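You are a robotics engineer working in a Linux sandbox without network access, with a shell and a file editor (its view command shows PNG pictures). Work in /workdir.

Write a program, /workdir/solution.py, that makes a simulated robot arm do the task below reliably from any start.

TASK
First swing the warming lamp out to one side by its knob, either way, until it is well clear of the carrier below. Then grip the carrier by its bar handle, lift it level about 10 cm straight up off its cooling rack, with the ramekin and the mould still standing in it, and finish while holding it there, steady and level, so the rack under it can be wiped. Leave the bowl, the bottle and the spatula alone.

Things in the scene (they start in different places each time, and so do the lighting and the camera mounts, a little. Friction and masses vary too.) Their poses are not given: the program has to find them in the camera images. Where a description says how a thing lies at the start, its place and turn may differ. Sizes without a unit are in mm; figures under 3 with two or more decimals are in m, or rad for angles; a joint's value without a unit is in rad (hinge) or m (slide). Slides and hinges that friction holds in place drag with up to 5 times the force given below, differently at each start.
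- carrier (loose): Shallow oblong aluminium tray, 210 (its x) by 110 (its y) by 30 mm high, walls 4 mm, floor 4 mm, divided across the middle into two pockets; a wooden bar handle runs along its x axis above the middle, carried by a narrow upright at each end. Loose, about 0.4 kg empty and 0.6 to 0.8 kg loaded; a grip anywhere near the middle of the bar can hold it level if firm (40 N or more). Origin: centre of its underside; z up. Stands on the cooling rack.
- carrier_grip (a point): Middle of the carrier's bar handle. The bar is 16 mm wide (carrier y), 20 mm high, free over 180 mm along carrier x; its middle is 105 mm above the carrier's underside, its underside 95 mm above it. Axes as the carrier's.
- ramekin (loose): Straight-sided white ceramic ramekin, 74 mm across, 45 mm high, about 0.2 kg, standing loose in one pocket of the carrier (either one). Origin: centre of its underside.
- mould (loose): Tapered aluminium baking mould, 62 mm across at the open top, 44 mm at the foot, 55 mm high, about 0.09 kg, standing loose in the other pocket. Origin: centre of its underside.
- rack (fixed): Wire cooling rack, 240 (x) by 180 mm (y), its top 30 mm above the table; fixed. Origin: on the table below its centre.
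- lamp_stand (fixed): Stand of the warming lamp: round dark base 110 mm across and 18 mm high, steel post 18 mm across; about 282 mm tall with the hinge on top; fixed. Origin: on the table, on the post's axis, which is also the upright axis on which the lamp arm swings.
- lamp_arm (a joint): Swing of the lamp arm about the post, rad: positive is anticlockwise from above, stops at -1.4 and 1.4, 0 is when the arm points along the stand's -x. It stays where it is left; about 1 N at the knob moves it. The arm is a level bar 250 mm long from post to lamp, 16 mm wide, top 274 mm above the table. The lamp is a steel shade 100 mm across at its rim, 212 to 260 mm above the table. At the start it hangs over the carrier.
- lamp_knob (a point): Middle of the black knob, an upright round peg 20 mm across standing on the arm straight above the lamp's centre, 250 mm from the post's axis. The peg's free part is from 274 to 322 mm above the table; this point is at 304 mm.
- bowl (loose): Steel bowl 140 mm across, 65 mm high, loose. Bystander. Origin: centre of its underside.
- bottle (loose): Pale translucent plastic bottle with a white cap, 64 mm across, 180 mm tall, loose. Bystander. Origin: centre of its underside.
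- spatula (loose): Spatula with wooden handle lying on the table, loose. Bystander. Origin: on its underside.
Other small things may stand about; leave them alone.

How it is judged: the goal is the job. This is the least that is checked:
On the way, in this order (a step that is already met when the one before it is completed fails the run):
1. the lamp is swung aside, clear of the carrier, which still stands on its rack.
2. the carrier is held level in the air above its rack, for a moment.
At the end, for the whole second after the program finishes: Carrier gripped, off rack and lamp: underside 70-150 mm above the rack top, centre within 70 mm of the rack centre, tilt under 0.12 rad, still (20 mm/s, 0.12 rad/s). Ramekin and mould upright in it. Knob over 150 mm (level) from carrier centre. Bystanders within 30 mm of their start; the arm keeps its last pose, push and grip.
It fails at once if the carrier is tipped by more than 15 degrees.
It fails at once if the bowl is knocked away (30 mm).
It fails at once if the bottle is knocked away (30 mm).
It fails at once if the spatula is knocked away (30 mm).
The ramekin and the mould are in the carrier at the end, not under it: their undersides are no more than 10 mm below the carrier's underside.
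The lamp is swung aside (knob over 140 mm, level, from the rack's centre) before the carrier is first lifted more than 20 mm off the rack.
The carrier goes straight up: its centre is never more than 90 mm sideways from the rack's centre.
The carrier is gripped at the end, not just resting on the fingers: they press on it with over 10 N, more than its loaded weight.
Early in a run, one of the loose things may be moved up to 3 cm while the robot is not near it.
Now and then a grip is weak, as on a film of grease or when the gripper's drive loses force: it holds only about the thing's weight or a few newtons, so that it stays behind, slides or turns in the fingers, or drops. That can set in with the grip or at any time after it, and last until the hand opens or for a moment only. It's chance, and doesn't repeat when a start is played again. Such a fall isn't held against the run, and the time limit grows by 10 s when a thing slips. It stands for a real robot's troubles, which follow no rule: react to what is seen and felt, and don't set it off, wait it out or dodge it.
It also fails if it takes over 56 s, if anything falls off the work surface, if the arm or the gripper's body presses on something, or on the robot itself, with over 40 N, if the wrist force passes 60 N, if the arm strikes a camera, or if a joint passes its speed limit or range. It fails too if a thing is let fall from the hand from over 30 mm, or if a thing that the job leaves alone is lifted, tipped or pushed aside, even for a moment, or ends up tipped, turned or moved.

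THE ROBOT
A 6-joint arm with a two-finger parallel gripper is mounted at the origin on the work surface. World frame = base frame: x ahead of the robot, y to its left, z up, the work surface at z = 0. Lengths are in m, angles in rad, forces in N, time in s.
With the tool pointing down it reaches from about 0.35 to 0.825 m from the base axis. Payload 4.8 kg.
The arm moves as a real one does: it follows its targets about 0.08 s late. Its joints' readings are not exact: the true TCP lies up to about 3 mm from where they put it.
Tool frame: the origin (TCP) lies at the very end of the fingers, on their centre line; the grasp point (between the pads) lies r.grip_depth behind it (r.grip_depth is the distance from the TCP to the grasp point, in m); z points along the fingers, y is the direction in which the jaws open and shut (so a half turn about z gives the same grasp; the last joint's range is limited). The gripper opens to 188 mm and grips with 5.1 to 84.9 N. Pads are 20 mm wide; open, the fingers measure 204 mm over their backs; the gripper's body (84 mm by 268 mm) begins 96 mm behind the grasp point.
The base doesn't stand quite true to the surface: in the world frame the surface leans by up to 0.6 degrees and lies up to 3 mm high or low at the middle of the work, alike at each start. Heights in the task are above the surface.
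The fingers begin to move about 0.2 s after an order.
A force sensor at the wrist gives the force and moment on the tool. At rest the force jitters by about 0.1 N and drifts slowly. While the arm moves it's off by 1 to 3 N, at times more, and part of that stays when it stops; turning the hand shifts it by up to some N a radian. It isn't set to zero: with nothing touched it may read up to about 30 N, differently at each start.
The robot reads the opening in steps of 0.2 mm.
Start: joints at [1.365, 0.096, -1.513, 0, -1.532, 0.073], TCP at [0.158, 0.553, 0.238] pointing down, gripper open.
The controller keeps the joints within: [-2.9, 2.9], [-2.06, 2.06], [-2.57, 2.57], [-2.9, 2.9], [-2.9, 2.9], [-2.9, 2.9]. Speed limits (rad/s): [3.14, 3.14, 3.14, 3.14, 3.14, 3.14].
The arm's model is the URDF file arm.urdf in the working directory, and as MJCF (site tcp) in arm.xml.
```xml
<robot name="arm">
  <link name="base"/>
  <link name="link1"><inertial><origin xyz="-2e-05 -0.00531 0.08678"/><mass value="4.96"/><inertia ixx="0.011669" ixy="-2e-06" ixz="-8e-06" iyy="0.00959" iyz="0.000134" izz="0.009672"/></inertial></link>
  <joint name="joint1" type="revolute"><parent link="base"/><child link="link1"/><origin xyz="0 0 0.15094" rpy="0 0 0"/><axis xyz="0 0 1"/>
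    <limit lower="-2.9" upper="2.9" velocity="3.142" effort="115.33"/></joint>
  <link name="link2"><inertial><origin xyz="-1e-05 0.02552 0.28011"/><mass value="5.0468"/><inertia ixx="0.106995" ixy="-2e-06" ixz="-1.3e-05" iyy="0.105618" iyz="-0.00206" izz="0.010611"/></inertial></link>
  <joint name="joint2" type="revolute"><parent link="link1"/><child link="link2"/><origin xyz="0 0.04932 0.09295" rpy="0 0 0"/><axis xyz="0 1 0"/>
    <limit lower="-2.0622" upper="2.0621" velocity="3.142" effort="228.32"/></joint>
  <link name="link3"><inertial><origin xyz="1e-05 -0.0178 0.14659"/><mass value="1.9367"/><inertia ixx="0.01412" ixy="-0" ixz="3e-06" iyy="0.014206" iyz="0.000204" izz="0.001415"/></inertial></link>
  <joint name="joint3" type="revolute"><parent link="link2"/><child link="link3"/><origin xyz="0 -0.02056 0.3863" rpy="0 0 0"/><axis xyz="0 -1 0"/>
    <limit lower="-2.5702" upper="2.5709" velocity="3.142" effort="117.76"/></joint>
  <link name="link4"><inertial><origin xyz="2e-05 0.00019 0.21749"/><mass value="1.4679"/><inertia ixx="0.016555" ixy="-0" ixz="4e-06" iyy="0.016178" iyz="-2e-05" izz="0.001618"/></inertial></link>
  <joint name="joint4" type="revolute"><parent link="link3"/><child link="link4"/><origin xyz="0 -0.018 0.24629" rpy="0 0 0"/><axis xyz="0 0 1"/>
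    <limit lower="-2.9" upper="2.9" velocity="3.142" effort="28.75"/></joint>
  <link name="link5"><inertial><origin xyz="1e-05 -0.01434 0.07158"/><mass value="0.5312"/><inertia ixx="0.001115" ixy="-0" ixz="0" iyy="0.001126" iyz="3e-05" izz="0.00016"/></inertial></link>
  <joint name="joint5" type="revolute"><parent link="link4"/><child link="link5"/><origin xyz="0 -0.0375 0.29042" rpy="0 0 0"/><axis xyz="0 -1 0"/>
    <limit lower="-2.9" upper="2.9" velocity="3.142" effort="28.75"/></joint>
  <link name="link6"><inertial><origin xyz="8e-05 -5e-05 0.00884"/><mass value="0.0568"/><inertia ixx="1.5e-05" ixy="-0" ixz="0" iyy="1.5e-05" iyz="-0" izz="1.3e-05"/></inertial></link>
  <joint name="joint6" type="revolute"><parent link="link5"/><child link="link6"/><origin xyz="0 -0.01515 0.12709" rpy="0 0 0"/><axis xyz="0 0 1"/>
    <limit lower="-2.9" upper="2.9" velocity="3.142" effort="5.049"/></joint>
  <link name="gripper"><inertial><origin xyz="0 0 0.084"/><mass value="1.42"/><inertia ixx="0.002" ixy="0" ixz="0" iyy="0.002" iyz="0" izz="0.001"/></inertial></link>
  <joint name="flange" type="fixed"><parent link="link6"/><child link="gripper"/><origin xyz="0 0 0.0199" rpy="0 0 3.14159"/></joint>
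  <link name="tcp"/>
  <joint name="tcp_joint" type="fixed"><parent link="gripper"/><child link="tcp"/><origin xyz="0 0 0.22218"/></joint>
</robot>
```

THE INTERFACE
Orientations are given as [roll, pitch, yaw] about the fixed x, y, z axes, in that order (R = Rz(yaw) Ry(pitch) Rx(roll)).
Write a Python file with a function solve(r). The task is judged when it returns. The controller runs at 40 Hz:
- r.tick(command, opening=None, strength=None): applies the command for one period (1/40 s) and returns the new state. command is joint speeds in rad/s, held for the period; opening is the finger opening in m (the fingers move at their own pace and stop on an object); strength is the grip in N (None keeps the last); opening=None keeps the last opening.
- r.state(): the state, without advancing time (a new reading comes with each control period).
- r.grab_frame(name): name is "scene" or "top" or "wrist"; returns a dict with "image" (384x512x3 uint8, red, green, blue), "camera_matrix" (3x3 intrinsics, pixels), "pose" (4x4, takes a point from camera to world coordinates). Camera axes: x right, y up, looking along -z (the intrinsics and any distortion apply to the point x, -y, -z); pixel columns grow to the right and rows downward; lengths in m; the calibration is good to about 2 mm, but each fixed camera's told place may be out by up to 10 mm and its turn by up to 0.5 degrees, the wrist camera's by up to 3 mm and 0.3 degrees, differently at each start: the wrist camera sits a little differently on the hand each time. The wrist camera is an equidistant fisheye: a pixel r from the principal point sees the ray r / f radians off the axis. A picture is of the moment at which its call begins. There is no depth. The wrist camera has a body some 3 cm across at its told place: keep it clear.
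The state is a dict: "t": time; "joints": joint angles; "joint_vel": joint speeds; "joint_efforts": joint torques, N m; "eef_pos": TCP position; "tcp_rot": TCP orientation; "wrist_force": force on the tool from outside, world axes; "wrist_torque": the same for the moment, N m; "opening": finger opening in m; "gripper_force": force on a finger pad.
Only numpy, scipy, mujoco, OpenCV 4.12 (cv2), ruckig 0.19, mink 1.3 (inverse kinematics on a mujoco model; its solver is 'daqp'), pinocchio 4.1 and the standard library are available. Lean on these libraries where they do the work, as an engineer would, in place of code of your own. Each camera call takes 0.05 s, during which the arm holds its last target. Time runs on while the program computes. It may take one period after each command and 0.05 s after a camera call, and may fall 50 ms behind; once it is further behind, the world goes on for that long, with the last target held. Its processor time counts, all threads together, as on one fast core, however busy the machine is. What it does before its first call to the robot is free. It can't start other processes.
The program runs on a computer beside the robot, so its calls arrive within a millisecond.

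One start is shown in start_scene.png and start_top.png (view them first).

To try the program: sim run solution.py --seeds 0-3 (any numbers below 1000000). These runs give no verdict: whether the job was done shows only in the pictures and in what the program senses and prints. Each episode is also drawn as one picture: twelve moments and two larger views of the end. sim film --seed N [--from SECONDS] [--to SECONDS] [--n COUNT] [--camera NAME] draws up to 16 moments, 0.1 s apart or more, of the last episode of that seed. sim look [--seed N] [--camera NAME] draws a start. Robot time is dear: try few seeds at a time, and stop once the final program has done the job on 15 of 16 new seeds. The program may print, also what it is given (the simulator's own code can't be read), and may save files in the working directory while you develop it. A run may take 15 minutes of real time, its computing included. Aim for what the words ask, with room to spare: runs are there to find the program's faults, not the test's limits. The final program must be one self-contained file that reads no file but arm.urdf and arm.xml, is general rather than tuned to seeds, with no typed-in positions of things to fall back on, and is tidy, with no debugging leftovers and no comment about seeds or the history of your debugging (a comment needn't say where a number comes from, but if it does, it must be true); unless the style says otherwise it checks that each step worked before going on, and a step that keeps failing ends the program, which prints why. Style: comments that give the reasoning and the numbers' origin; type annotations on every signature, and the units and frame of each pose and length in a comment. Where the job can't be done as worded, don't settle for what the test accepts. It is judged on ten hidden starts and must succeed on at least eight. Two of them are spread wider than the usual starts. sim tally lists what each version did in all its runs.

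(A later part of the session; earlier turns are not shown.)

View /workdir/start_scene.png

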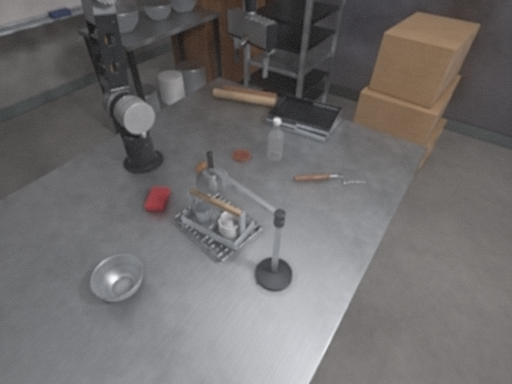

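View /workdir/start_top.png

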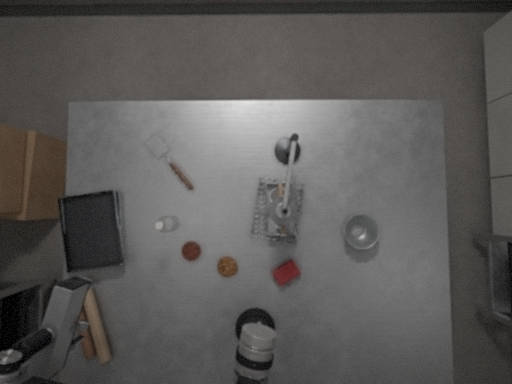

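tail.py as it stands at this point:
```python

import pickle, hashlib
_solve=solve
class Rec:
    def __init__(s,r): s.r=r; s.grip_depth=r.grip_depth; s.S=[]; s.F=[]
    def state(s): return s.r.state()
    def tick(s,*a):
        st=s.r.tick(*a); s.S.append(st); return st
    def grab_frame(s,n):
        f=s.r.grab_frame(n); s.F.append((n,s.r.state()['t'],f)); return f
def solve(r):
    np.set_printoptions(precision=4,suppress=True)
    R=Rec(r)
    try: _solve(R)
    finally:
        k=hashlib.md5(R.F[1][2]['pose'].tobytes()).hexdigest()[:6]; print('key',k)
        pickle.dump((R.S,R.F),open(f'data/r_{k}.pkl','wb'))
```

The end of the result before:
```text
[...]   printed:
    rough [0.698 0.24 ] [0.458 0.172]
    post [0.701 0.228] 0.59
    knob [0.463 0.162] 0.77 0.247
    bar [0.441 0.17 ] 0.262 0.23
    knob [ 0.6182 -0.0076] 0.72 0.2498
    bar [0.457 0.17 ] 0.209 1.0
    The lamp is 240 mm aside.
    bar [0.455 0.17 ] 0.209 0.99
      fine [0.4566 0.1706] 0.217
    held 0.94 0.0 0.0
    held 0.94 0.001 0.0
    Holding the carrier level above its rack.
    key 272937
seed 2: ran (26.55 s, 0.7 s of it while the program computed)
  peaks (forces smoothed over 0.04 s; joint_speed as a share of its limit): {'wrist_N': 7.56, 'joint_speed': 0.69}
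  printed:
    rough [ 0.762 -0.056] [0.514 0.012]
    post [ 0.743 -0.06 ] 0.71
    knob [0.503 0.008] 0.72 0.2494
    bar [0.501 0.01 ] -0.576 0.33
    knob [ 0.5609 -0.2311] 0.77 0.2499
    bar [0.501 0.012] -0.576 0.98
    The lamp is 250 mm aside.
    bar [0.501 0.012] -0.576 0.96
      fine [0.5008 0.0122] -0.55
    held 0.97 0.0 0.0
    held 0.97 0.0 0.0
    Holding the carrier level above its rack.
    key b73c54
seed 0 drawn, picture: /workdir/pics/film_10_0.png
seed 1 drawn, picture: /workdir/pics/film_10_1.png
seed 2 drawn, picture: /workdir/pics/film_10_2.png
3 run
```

View /workdir/pics/film_10_0.png

```bash
cd /workdir; cat > show.py <<'E'
import sys,pickle,cv2,numpy as np
I=[]
for k in sys.argv[1:]:
    S,F=pickle.load(open(f'data/r_{k}.pkl','rb'))
    for n,t,f in F[3:4]+F[5:]:
        im=f['image'][:320,:,::-1].copy(); cv2.putText(im,f'{k} {t:.1f}',(5,20),0,.6,(0,255,255),2); I.append(im)
while len(I)%4: I.append(I[0]*0)
cv2.imwrite('m1.png',np.vstack([np.hstack(I[i:i+4]) for i in range(0,len(I),4)]))
E
cat > trace.py <<'E'
import sys,pickle,numpy as np
np.set_printoptions(precision=3,suppress=True,linewidth=200)
S,F=pickle.load(open(f'data/r_{sys.argv[1]}.pkl','rb'))
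a,b,n=float(sys.argv[2]),float(sys.argv[3]),int(sys.argv[4])
for s in S[::n]:
    if a<=s['t']<=b: print(f"{s['t']:.2f}",s['eef_pos'],s['tcp_rot'],(s['wrist_force']-S[0]['wrist_force']).round(1),(s['wrist_torque']-S[0]['wrist_torque']).round(2),f"{s['opening']*1e3:.1f} {s['gripper_force']:.1f} {abs(s['joint_vel']).max():.2f}")
E
mv trace.py tr.py; python show.py 14af76 272937; python tr.py 272937 0 30 8
```

View /workdir/m1.png

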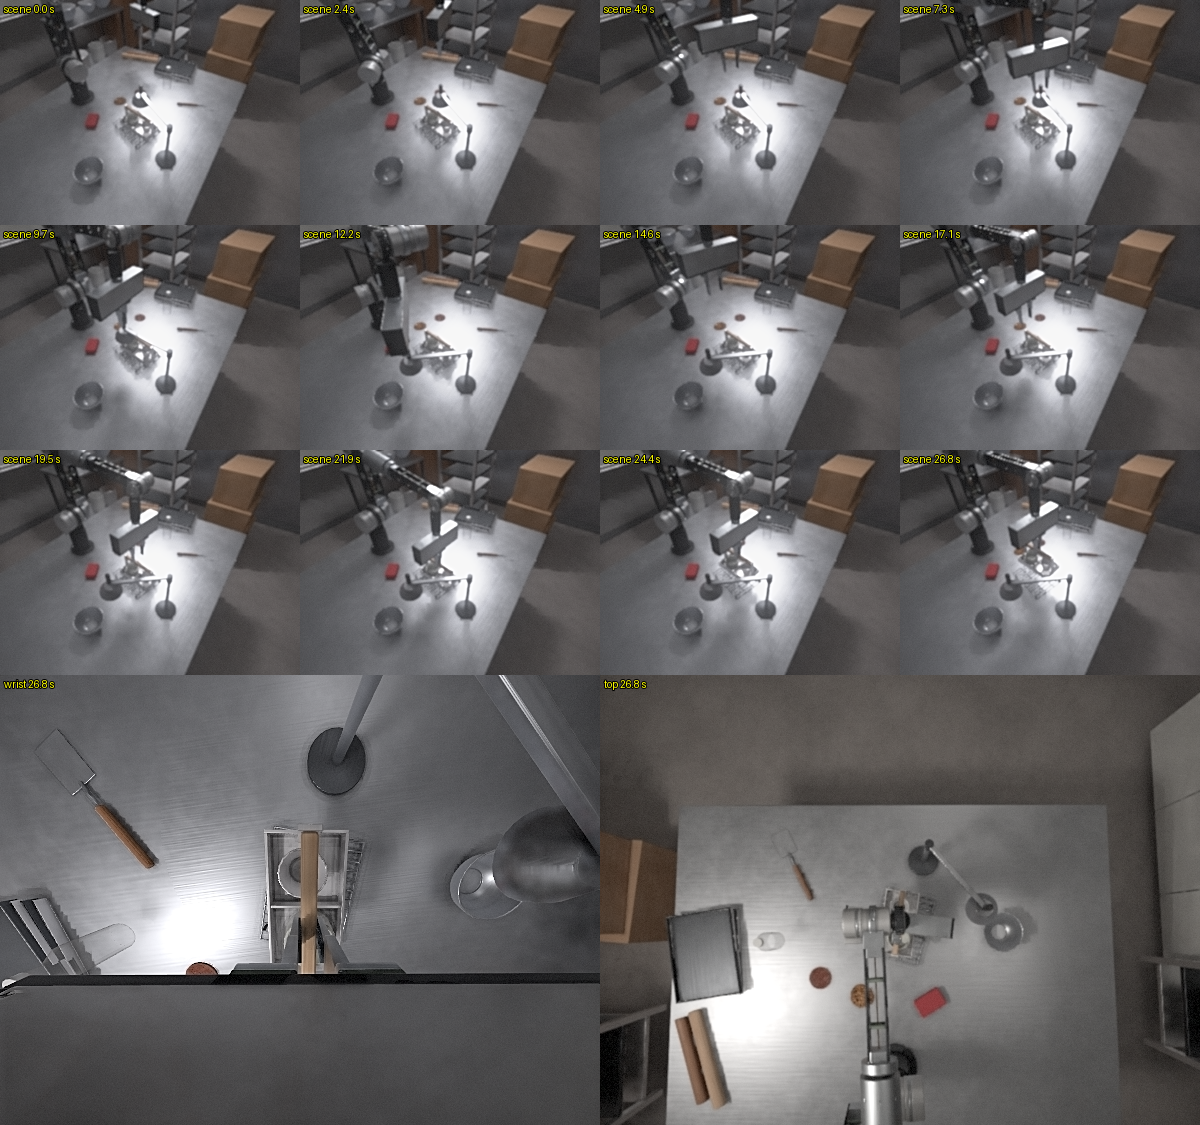

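```text
0.32 [0.159 0.554 0.238] [-3.137 -0.003  1.288] [0. 0. 0.] [0. 0. 0.] 188.2 0.0 0.00
0.52 [0.159 0.553 0.243] [ 3.141 -0.001  1.288] [-0.5  0.7 -1.1] [ 0.    0.01 -0.  ] 186.4 0.0 0.15
0.72 [0.159 0.553 0.275] [3.139 0.    1.29 ] [ 0.9  0.  -3.3] [0.02 0.02 0.  ] 144.0 0.0 0.46
0.92 [0.159 0.553 0.326] [ 3.139 -0.004  1.29 ] [-1.   0.3 -0.8] [0.01 0.02 0.  ] 95.7 0.0 0.54
1.12 [0.159 0.553 0.362] [ 3.139 -0.006  1.29 ] [-0.6 -0.4  1. ] [-0.    0.01  0.  ] 61.4 0.0 0.20
1.32 [0.158 0.553 0.363] [3.138 0.    1.29 ] [-0.1  0.3 -0.4] [0.04 0.03 0.  ] 60.0 0.0 0.01
1.52 [0.171 0.536 0.361] [3.137 0.006 1.26 ] [1.2 0.4 0.6] [ 0.16 -0.09 -0.02] 60.0 0.0 0.48
1.72 [0.228 0.478 0.362] [3.137 0.006 1.122] [-1.7 -0.7 -0.9] [ 0.04  0.03 -0.03] 60.0 0.0 0.78
1.92 [0.292 0.414 0.363] [3.137 0.004 0.968] [0.4 0.5 1.9] [ 0.04  0.04 -0.05] 60.0 0.0 0.86
2.12 [0.355 0.35  0.363] [3.137 0.003 0.815] [-1.4  1.6 -1.1] [ 0.06  0.04 -0.07] 60.0 0.0 0.90
2.32 [0.415 0.284 0.362] [3.137 0.007 0.662] [2.3 0.8 1. ] [ 0.07  0.04 -0.07] 60.0 0.0 0.89
2.52 [0.477 0.22  0.362] [3.137 0.008 0.509] [-1.1  1.1  3.1] [ 0.08  0.06 -0.08] 60.0 0.0 0.82
2.72 [0.54  0.157 0.362] [3.137 0.004 0.359] [ 0.2 -2.4  1.7] [ 0.09  0.06 -0.08] 60.0 0.0 0.71
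2.92 [0.569 0.124 0.362] [3.134 0.004 0.282] [-0.2 -1.1 -0.6] [ 0.07 -0.01 -0.08] 60.0 0.0 0.09
3.12 [0.57  0.124 0.363] [3.136 0.003 0.28 ] [-0.5  0.  -0. ] [ 0.11  0.06 -0.08] 60.0 0.0 0.00
3.43 [0.571 0.124 0.363] [3.137 0.003 0.279] [-0.7 -0.   0.3] [ 0.1   0.05 -0.08] 60.0 0.0 0.02
3.63 [0.538 0.123 0.361] [3.136 0.008 0.273] [ 2.9 -0.4 -2.8] [ 0.08 -0.17 -0.08] 60.0 0.0 0.88
3.83 [0.455 0.127 0.363] [3.137 0.002 0.274] [-1.   0.4 -1.2] [ 0.11  0.09 -0.08] 60.0 0.0 1.05
4.03 [0.392 0.132 0.365] [3.137 0.008 0.283] [-2.9  0.5 -0.9] [ 0.05  0.26 -0.08] 60.0 0.0 0.31
4.23 [0.385 0.132 0.363] [3.137 0.009 0.281] [-0.5 -0.8 -0.3] [ 0.07  0.08 -0.07] 60.0 0.0 0.02
4.70 [0.387 0.132 0.362] [3.137 0.001 0.281] [-0.8 -0.3 -0.2] [ 0.11  0.06 -0.08] 60.0 0.0 0.01
4.90 [0.402 0.138 0.362] [3.136 0.006 0.279] [-2.5 -0.6 -0.1] [ 0.05  0.2  -0.08] 60.0 0.0 0.57
5.10 [0.451 0.158 0.361] [ 3.138 -0.002  0.274] [1.9 2.3 0.5] [ 0.25 -0.17 -0.07] 60.0 0.0 0.47
5.30 [0.464 0.159 0.362] [ 3.137 -0.002  0.267] [-0.7 -0.2  0.2] [ 0.14  0.05 -0.08] 60.0 0.0 0.05
5.50 [0.463 0.16  0.362] [ 3.136 -0.001  0.269] [-0.5 -0.  -0.2] [ 0.12  0.06 -0.08] 60.0 0.0 0.00
5.70 [0.463 0.161 0.354] [3.136 0.002 0.271] [-1.1 -0.3 -0.6] [ 0.11  0.05 -0.08] 60.0 0.0 0.18
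5.90 [0.463 0.161 0.336] [3.136 0.005 0.273] [-1.3  0.5 -0.3] [ 0.11  0.06 -0.08] 60.0 0.0 0.19
6.10 [0.462 0.161 0.321] [3.136 0.003 0.274] [-0.8  0.4  0.3] [ 0.11  0.06 -0.07] 60.0 0.0 0.17
6.30 [0.462 0.161 0.305] [3.136 0.003 0.274] [-0.1 -0.2 -0.7] [ 0.11  0.05 -0.08] 60.0 0.0 0.16
6.50 [0.462 0.161 0.294] [3.136 0.003 0.274] [-0.2 -0.5 -0.8] [ 0.11  0.06 -0.08] 60.0 0.0 0.05
6.70 [0.462 0.161 0.293] [3.136 0.002 0.274] [-0.4 -0.1  0. ] [ 0.12  0.05 -0.08] 60.0 0.0 0.00
6.90 [0.462 0.162 0.293] [3.137 0.002 0.274] [-0.4  0.1 -0.1] [ 0.11  0.05 -0.07] 60.0 0.0 0.00
7.10 [0.462 0.162 0.293] [3.137 0.002 0.274] [-0.3  0.1 -0.1] [ 0.11  0.05 -0.07] 55.4 0.0 0.00
7.30 [0.462 0.162 0.293] [3.137 0.002 0.274] [-0.4 -0.  -0.2] [ 0.11  0.06 -0.08] 45.6 0.0 0.00
7.50 [0.462 0.162 0.293] [3.137 0.002 0.274] [-0.4  0.2  0.2] [ 0.11  0.06 -0.08] 35.5 0.0 0.00
7.70 [0.462 0.161 0.293] [3.136 0.002 0.274] [ 0.3 -2.9  0.2] [-0.25 -0.06 -0.07] 25.6 0.3 0.02
7.90 [0.462 0.16  0.293] [3.135 0.003 0.271] [ 0.7 -2.4  0.5] [-0.5  -0.23 -0.09] 19.7 15.0 0.01
8.10 [0.462 0.161 0.293] [3.135 0.003 0.271] [ 0.7 -2.5  0.8] [-0.52 -0.23 -0.09] 19.7 15.0 0.00
8.30 [0.462 0.161 0.293] [3.135 0.003 0.275] [ 0.2 -1.7  1.3] [-0.49 -0.22 -0.2 ] 19.7 15.0 0.14
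8.50 [0.464 0.156 0.293] [-3.138  0.002  0.343] [-1.6  3.7  2.4] [ 0.56  0.3  -0.27] 19.7 15.0 0.69
8.70 [0.472 0.133 0.293] [-3.138  0.     0.439] [0.2 3.1 2.9] [ 0.58 -0.12 -0.27] 19.7 15.0 0.75
8.90 [0.482 0.111 0.293] [-3.138  0.002  0.539] [-2.3  1.3  2.9] [ 0.36  0.2  -0.3 ] 19.7 15.0 0.74
9.10 [0.494 0.09  0.293] [-3.136  0.006  0.639] [-1.4  1.3  5.1] [ 0.32  0.19 -0.3 ] 19.7 15.1 0.73
9.30 [0.508 0.071 0.294] [-3.133  0.009  0.739] [-4.9  0.2  7.3] [-0.34  1.19 -0.21] 19.7 15.1 0.71
9.50 [0.526 0.051 0.294] [-3.132  0.008  0.836] [-6.1 -0.7  6.2] [-0.31  1.08 -0.08] 19.7 15.1 0.68
9.70 [0.545 0.033 0.294] [-3.132  0.007  0.939] [-5.9 -2.2  8.7] [-0.56  1.31 -0.03] 19.7 15.1 0.66
9.90 [0.566 0.018 0.294] [-3.134  0.009  1.041] [-5.9 -2.8  7.2] [-0.54  1.14  0.02] 19.7 15.0 0.63
10.10 [0.588 0.005 0.295] [-3.135  0.011  1.141] [-3.5 -2.6  7.4] [-0.62  1.12  0.08] 19.7 15.0 0.61
10.30 [ 0.61  -0.005  0.295] [-3.135  0.011  1.235] [-2.6 -5.6  8.6] [-0.92  1.07  0.15] 19.7 15.0 0.47
10.50 [ 0.621 -0.009  0.295] [-3.135  0.011  1.279] [-3.9 -3.4  8.1] [-0.77  0.94  0.16] 19.7 15.0 0.07
10.70 [ 0.621 -0.009  0.295] [-3.135  0.011  1.283] [-4.9 -3.2  7.5] [-0.91  0.86  0.22] 19.2 75.0 0.00
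10.90 [ 0.625 -0.001  0.292] [-3.138  0.     1.285] [-0.1  0.3  1. ] [-0.    0.05 -0.  ] 51.1 0.0 0.06
11.10 [ 0.626 -0.007  0.293] [-3.14   0.002  1.276] [-0.  -0.1 -0.6] [ 0.01 -0.01 -0.01] 59.8 0.0 0.07
11.30 [ 0.626 -0.012  0.316] [-3.14   0.004  1.268] [-1.   0.6 -0.4] [-0.06  0.01 -0.01] 60.0 0.0 0.44
11.50 [ 0.627 -0.012  0.353] [3.139 0.003 1.268] [-0.3 -0.4  0.5] [ 0.01  0.02 -0.01] 60.0 0.0 0.33
11.70 [ 0.626 -0.012  0.362] [-3.141  0.004  1.268] [-0.1 -0.2 -0.6] [ 0.02  0.02 -0.  ] 60.0 0.0 0.01
11.90 [ 0.625 -0.016  0.361] [-3.138  0.004  1.284] [0.1 8.5 1.5] [ 0.68 -0.03  0.  ] 60.0 0.0 0.39
12.10 [ 0.614 -0.069  0.361] [-3.135  0.006  1.277] [ 2.4  1.9 -2.9] [0.01 0.05 0.  ] 60.0 0.0 0.43
12.30 [ 0.61  -0.086  0.362] [-3.137  0.007  1.273] [0.3 1.  0. ] [ 0.09 -0.01 -0.  ] 60.0 0.0 0.02
12.55 [ 0.61  -0.086  0.362] [-3.139  0.006  1.273] [0.2 0.2 0.3] [ 0.03  0.01 -0.01] 60.0 0.0 0.01
12.75 [ 0.603 -0.082  0.361] [-3.139  0.006  1.24 ] [ 0.8 -3.3  1.4] [-0.12 -0.15 -0.  ] 60.0 0.0 0.65
12.95 [ 0.56  -0.041  0.362] [-3.141  0.006  1.054] [2.3 0.4 2.5] [-0.01 -0.01 -0.04] 60.0 0.0 1.74
13.15 [0.5   0.017 0.363] [3.138 0.003 0.795] [-0.6  2.7  1.9] [ 0.06  0.06 -0.07] 60.0 0.0 1.97
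13.35 [0.441 0.074 0.364] [ 3.136 -0.001  0.53 ] [ 1.5 -0.9 -1.7] [ 0.08  0.06 -0.09] 60.0 0.0 2.08
13.55 [0.382 0.13  0.364] [3.14  0.003 0.306] [-5.5  8.9  1.5] [ 0.93  0.46 -0.07] 60.0 0.0 1.45
13.75 [0.363 0.146 0.364] [3.138 0.003 0.225] [-0.5  0.1  0.2] [ 0.13  0.09 -0.08] 60.0 0.0 0.10
13.95 [0.363 0.146 0.363] [3.138 0.004 0.223] [-0.6  0.2 -0.4] [ 0.13  0.07 -0.07] 60.0 0.0 0.00
14.36 [0.367 0.145 0.361] [3.136 0.006 0.221] [-2.8 -0.3 -0.2] [ 0.1   0.2  -0.07] 60.0 0.0 0.18
14.56 [0.383 0.145 0.36 ] [ 3.138 -0.002  0.208] [-0.9  0.8 -1.3] [ 0.12  0.07 -0.07] 60.0 0.0 0.08
14.76 [0.384 0.144 0.362] [ 3.136 -0.002  0.206] [-0.6  0.3 -0.4] [ 0.12  0.1  -0.07] 60.0 0.0 0.01
14.96 [0.383 0.145 0.351] [3.135 0.002 0.208] [-1.1 -1.1 -0.1] [ 0.12  0.05 -0.08] 60.0 0.0 0.27
15.16 [0.383 0.145 0.323] [3.135 0.003 0.211] [-0.8 -0.4  0. ] [ 0.12  0.07 -0.08] 60.0 0.0 0.33
15.36 [0.383 0.145 0.293] [3.135 0.003 0.211] [ 0.1 -1.1 -0.1] [ 0.11  0.06 -0.08] 60.0 0.0 0.31
15.56 [0.382 0.145 0.263] [3.135 0.003 0.212] [-0.7 -0.3  0.2] [ 0.12  0.06 -0.08] 60.0 0.0 0.30
15.76 [0.382 0.145 0.237] [3.135 0.003 0.213] [-0.7  0.9 -2.2] [ 0.12  0.06 -0.07] 60.0 0.0 0.16
15.96 [0.382 0.146 0.231] [3.135 0.002 0.213] [-0.9 -0.1  0.1] [ 0.12  0.06 -0.08] 60.0 0.0 0.01
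16.16 [0.382 0.146 0.231] [3.136 0.001 0.213] [-0.8 -0.1 -0.2] [ 0.12  0.05 -0.07] 60.0 0.0 0.00
16.36 [0.382 0.146 0.231] [3.136 0.001 0.213] [-0.8 -0.1 -0.1] [ 0.12  0.06 -0.08] 60.0 0.0 0.00
16.77 [0.381 0.146 0.23 ] [3.136 0.002 0.213] [-0.7 -0.2 -0.1] [ 0.11  0.05 -0.08] 60.0 0.0 0.00
16.98 [0.388 0.149 0.229] [3.134 0.009 0.218] [-1.6 -0.7  1. ] [ 0.09  0.07 -0.08] 60.0 0.0 0.36
17.18 [0.422 0.162 0.229] [3.135 0.008 0.225] [ 0.3  1.1 -0.7] [ 0.12  0.06 -0.08] 60.0 0.0 0.51
17.38 [0.451 0.171 0.229] [3.136 0.002 0.224] [-0.1 -0.4 -1.5] [ 0.16 -0.01 -0.07] 60.0 0.0 0.17
17.57 [0.455 0.171 0.23 ] [3.137 0.001 0.222] [-0.8 -0.2 -0.2] [ 0.1   0.05 -0.08] 60.0 0.0 0.01
17.77 [0.456 0.17  0.23 ] [3.137 0.001 0.221] [-1.2 -0.2 -0.1] [ 0.09  0.08 -0.07] 60.0 0.0 0.03
17.98 [0.457 0.171 0.219] [ 3.137 -0.002  0.221] [-0.6  0.1  0.3] [ 0.11  0.06 -0.08] 60.0 0.0 0.15
18.18 [0.456 0.17  0.202] [3.137 0.001 0.221] [-0.4  0.1  0.5] [ 0.11  0.06 -0.08] 60.0 0.0 0.15
18.38 [0.456 0.17  0.185] [3.136 0.002 0.221] [ 0.  -0.6  0.5] [ 0.12  0.06 -0.08] 60.0 0.0 0.15
18.57 [0.456 0.17  0.169] [3.137 0.002 0.221] [-1.4 -0.2  0.1] [ 0.12  0.06 -0.08] 60.0 0.0 0.15
18.77 [0.456 0.17  0.153] [3.137 0.002 0.221] [-1.5  0.7  0.7] [ 0.11  0.06 -0.08] 60.0 0.0 0.16
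18.98 [0.456 0.17  0.137] [3.137 0.002 0.221] [-0.7  0.9  0. ] [ 0.11  0.05 -0.08] 60.0 0.0 0.15
19.18 [0.455 0.17  0.122] [3.137 0.003 0.221] [-1.6 -0.8 -0.5] [ 0.11  0.06 -0.08] 60.0 0.0 0.10
19.38 [0.456 0.17  0.118] [3.137 0.002 0.222] [-0.4 -0.3 -0.2] [ 0.11  0.06 -0.07] 60.0 0.0 0.01
19.57 [0.456 0.17  0.118] [3.137 0.002 0.222] [-0.2  0.  -0.1] [ 0.12  0.06 -0.08] 60.0 0.0 0.00
19.77 [0.456 0.17  0.118] [3.137 0.002 0.222] [-0.3 -0.2 -0.3] [ 0.12  0.06 -0.08] 60.0 0.0 0.00
19.98 [0.456 0.17  0.118] [3.137 0.002 0.222] [-0.5 -0.2 -0.2] [ 0.11  0.05 -0.08] 56.6 0.0 0.00
20.18 [0.456 0.17  0.118] [3.137 0.002 0.222] [-0.7  0.  -0.1] [ 0.11  0.06 -0.07] 46.7 0.0 0.00
20.38 [0.456 0.17  0.118] [3.137 0.002 0.222] [-0.5 -0.4 -0.1] [ 0.11  0.06 -0.07] 36.9 0.0 0.00
20.57 [0.456 0.17  0.118] [3.137 0.002 0.222] [-0.5 -0.1 -0.3] [ 0.11  0.06 -0.08] 26.8 0.0 0.00
20.77 [0.456 0.17  0.118] [3.136 0.003 0.222] [-0.4 -1.1  0.8] [-0.12 -0.01 -0.09] 16.7 0.5 0.01
20.98 [0.456 0.17  0.118] [3.136 0.003 0.222] [-0.3 -0.8  0.8] [-0.09  0.01 -0.1 ] 15.6 75.0 0.00
21.23 [0.456 0.17  0.118] [3.136 0.003 0.222] [-0.5 -0.8  0.6] [-0.08  0.   -0.11] 15.6 75.0 0.00
21.43 [0.456 0.17  0.118] [3.136 0.003 0.222] [-0.1 -0.6  0.7] [-0.06 -0.06 -0.11] 15.6 75.0 0.00
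21.62 [0.452 0.168 0.12 ] [3.134 0.014 0.222] [-1.1 -0.6 -8.3] [ 0.16  0.17 -0.08] 15.6 75.0 0.14
21.82 [0.453 0.169 0.13 ] [3.134 0.011 0.222] [-0.4 -0.1 -5.4] [ 0.1   0.06 -0.07] 15.6 75.0 0.03
22.02 [0.457 0.171 0.132] [ 3.137 -0.001  0.222] [ 0.2  0.2 -7.2] [ 0.17 -0.07 -0.07] 15.6 75.0 0.01
22.23 [0.455 0.17  0.133] [3.136 0.003 0.222] [-0.2 -0.3 -6.8] [ 0.1   0.13 -0.08] 15.6 75.0 0.02
22.48 [0.455 0.17  0.133] [3.136 0.003 0.222] [-0.4  0.1 -6.8] [ 0.11  0.1  -0.08] 15.6 75.0 0.00
22.68 [0.455 0.17  0.134] [3.136 0.003 0.221] [-0.1 -0.5 -7.1] [ 0.09  0.13 -0.08] 15.6 75.0 0.06
22.88 [0.456 0.17  0.146] [3.136 0.002 0.221] [-0.3  0.1 -6.7] [ 0.1   0.1  -0.08] 15.6 75.0 0.15
23.07 [0.456 0.17  0.162] [3.136 0.002 0.221] [-0.6  0.8 -7.3] [ 0.1   0.12 -0.07] 15.6 75.0 0.15
23.27 [0.456 0.17  0.178] [3.136 0.002 0.221] [-0.8  0.3 -6.7] [ 0.11  0.12 -0.07] 15.6 75.0 0.15
23.48 [0.456 0.17  0.194] [3.136 0.002 0.221] [ 0.1 -0.7 -7.4] [ 0.11  0.11 -0.07] 15.6 75.0 0.15
23.68 [0.456 0.17  0.21 ] [3.137 0.002 0.221] [-0.7 -0.7 -6. ] [ 0.08  0.11 -0.07] 15.6 75.0 0.13
23.88 [0.456 0.17  0.218] [3.137 0.002 0.221] [-0.3  0.2 -6.3] [ 0.1   0.11 -0.07] 15.6 75.0 0.02
24.07 [0.455 0.17  0.218] [3.137 0.003 0.221] [-0.5  0.  -6.9] [ 0.11  0.09 -0.07] 15.6 75.0 0.00
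24.27 [0.455 0.17  0.218] [3.137 0.003 0.221] [-0.4 -0.2 -6.7] [ 0.09  0.11 -0.08] 15.6 75.0 0.00
```

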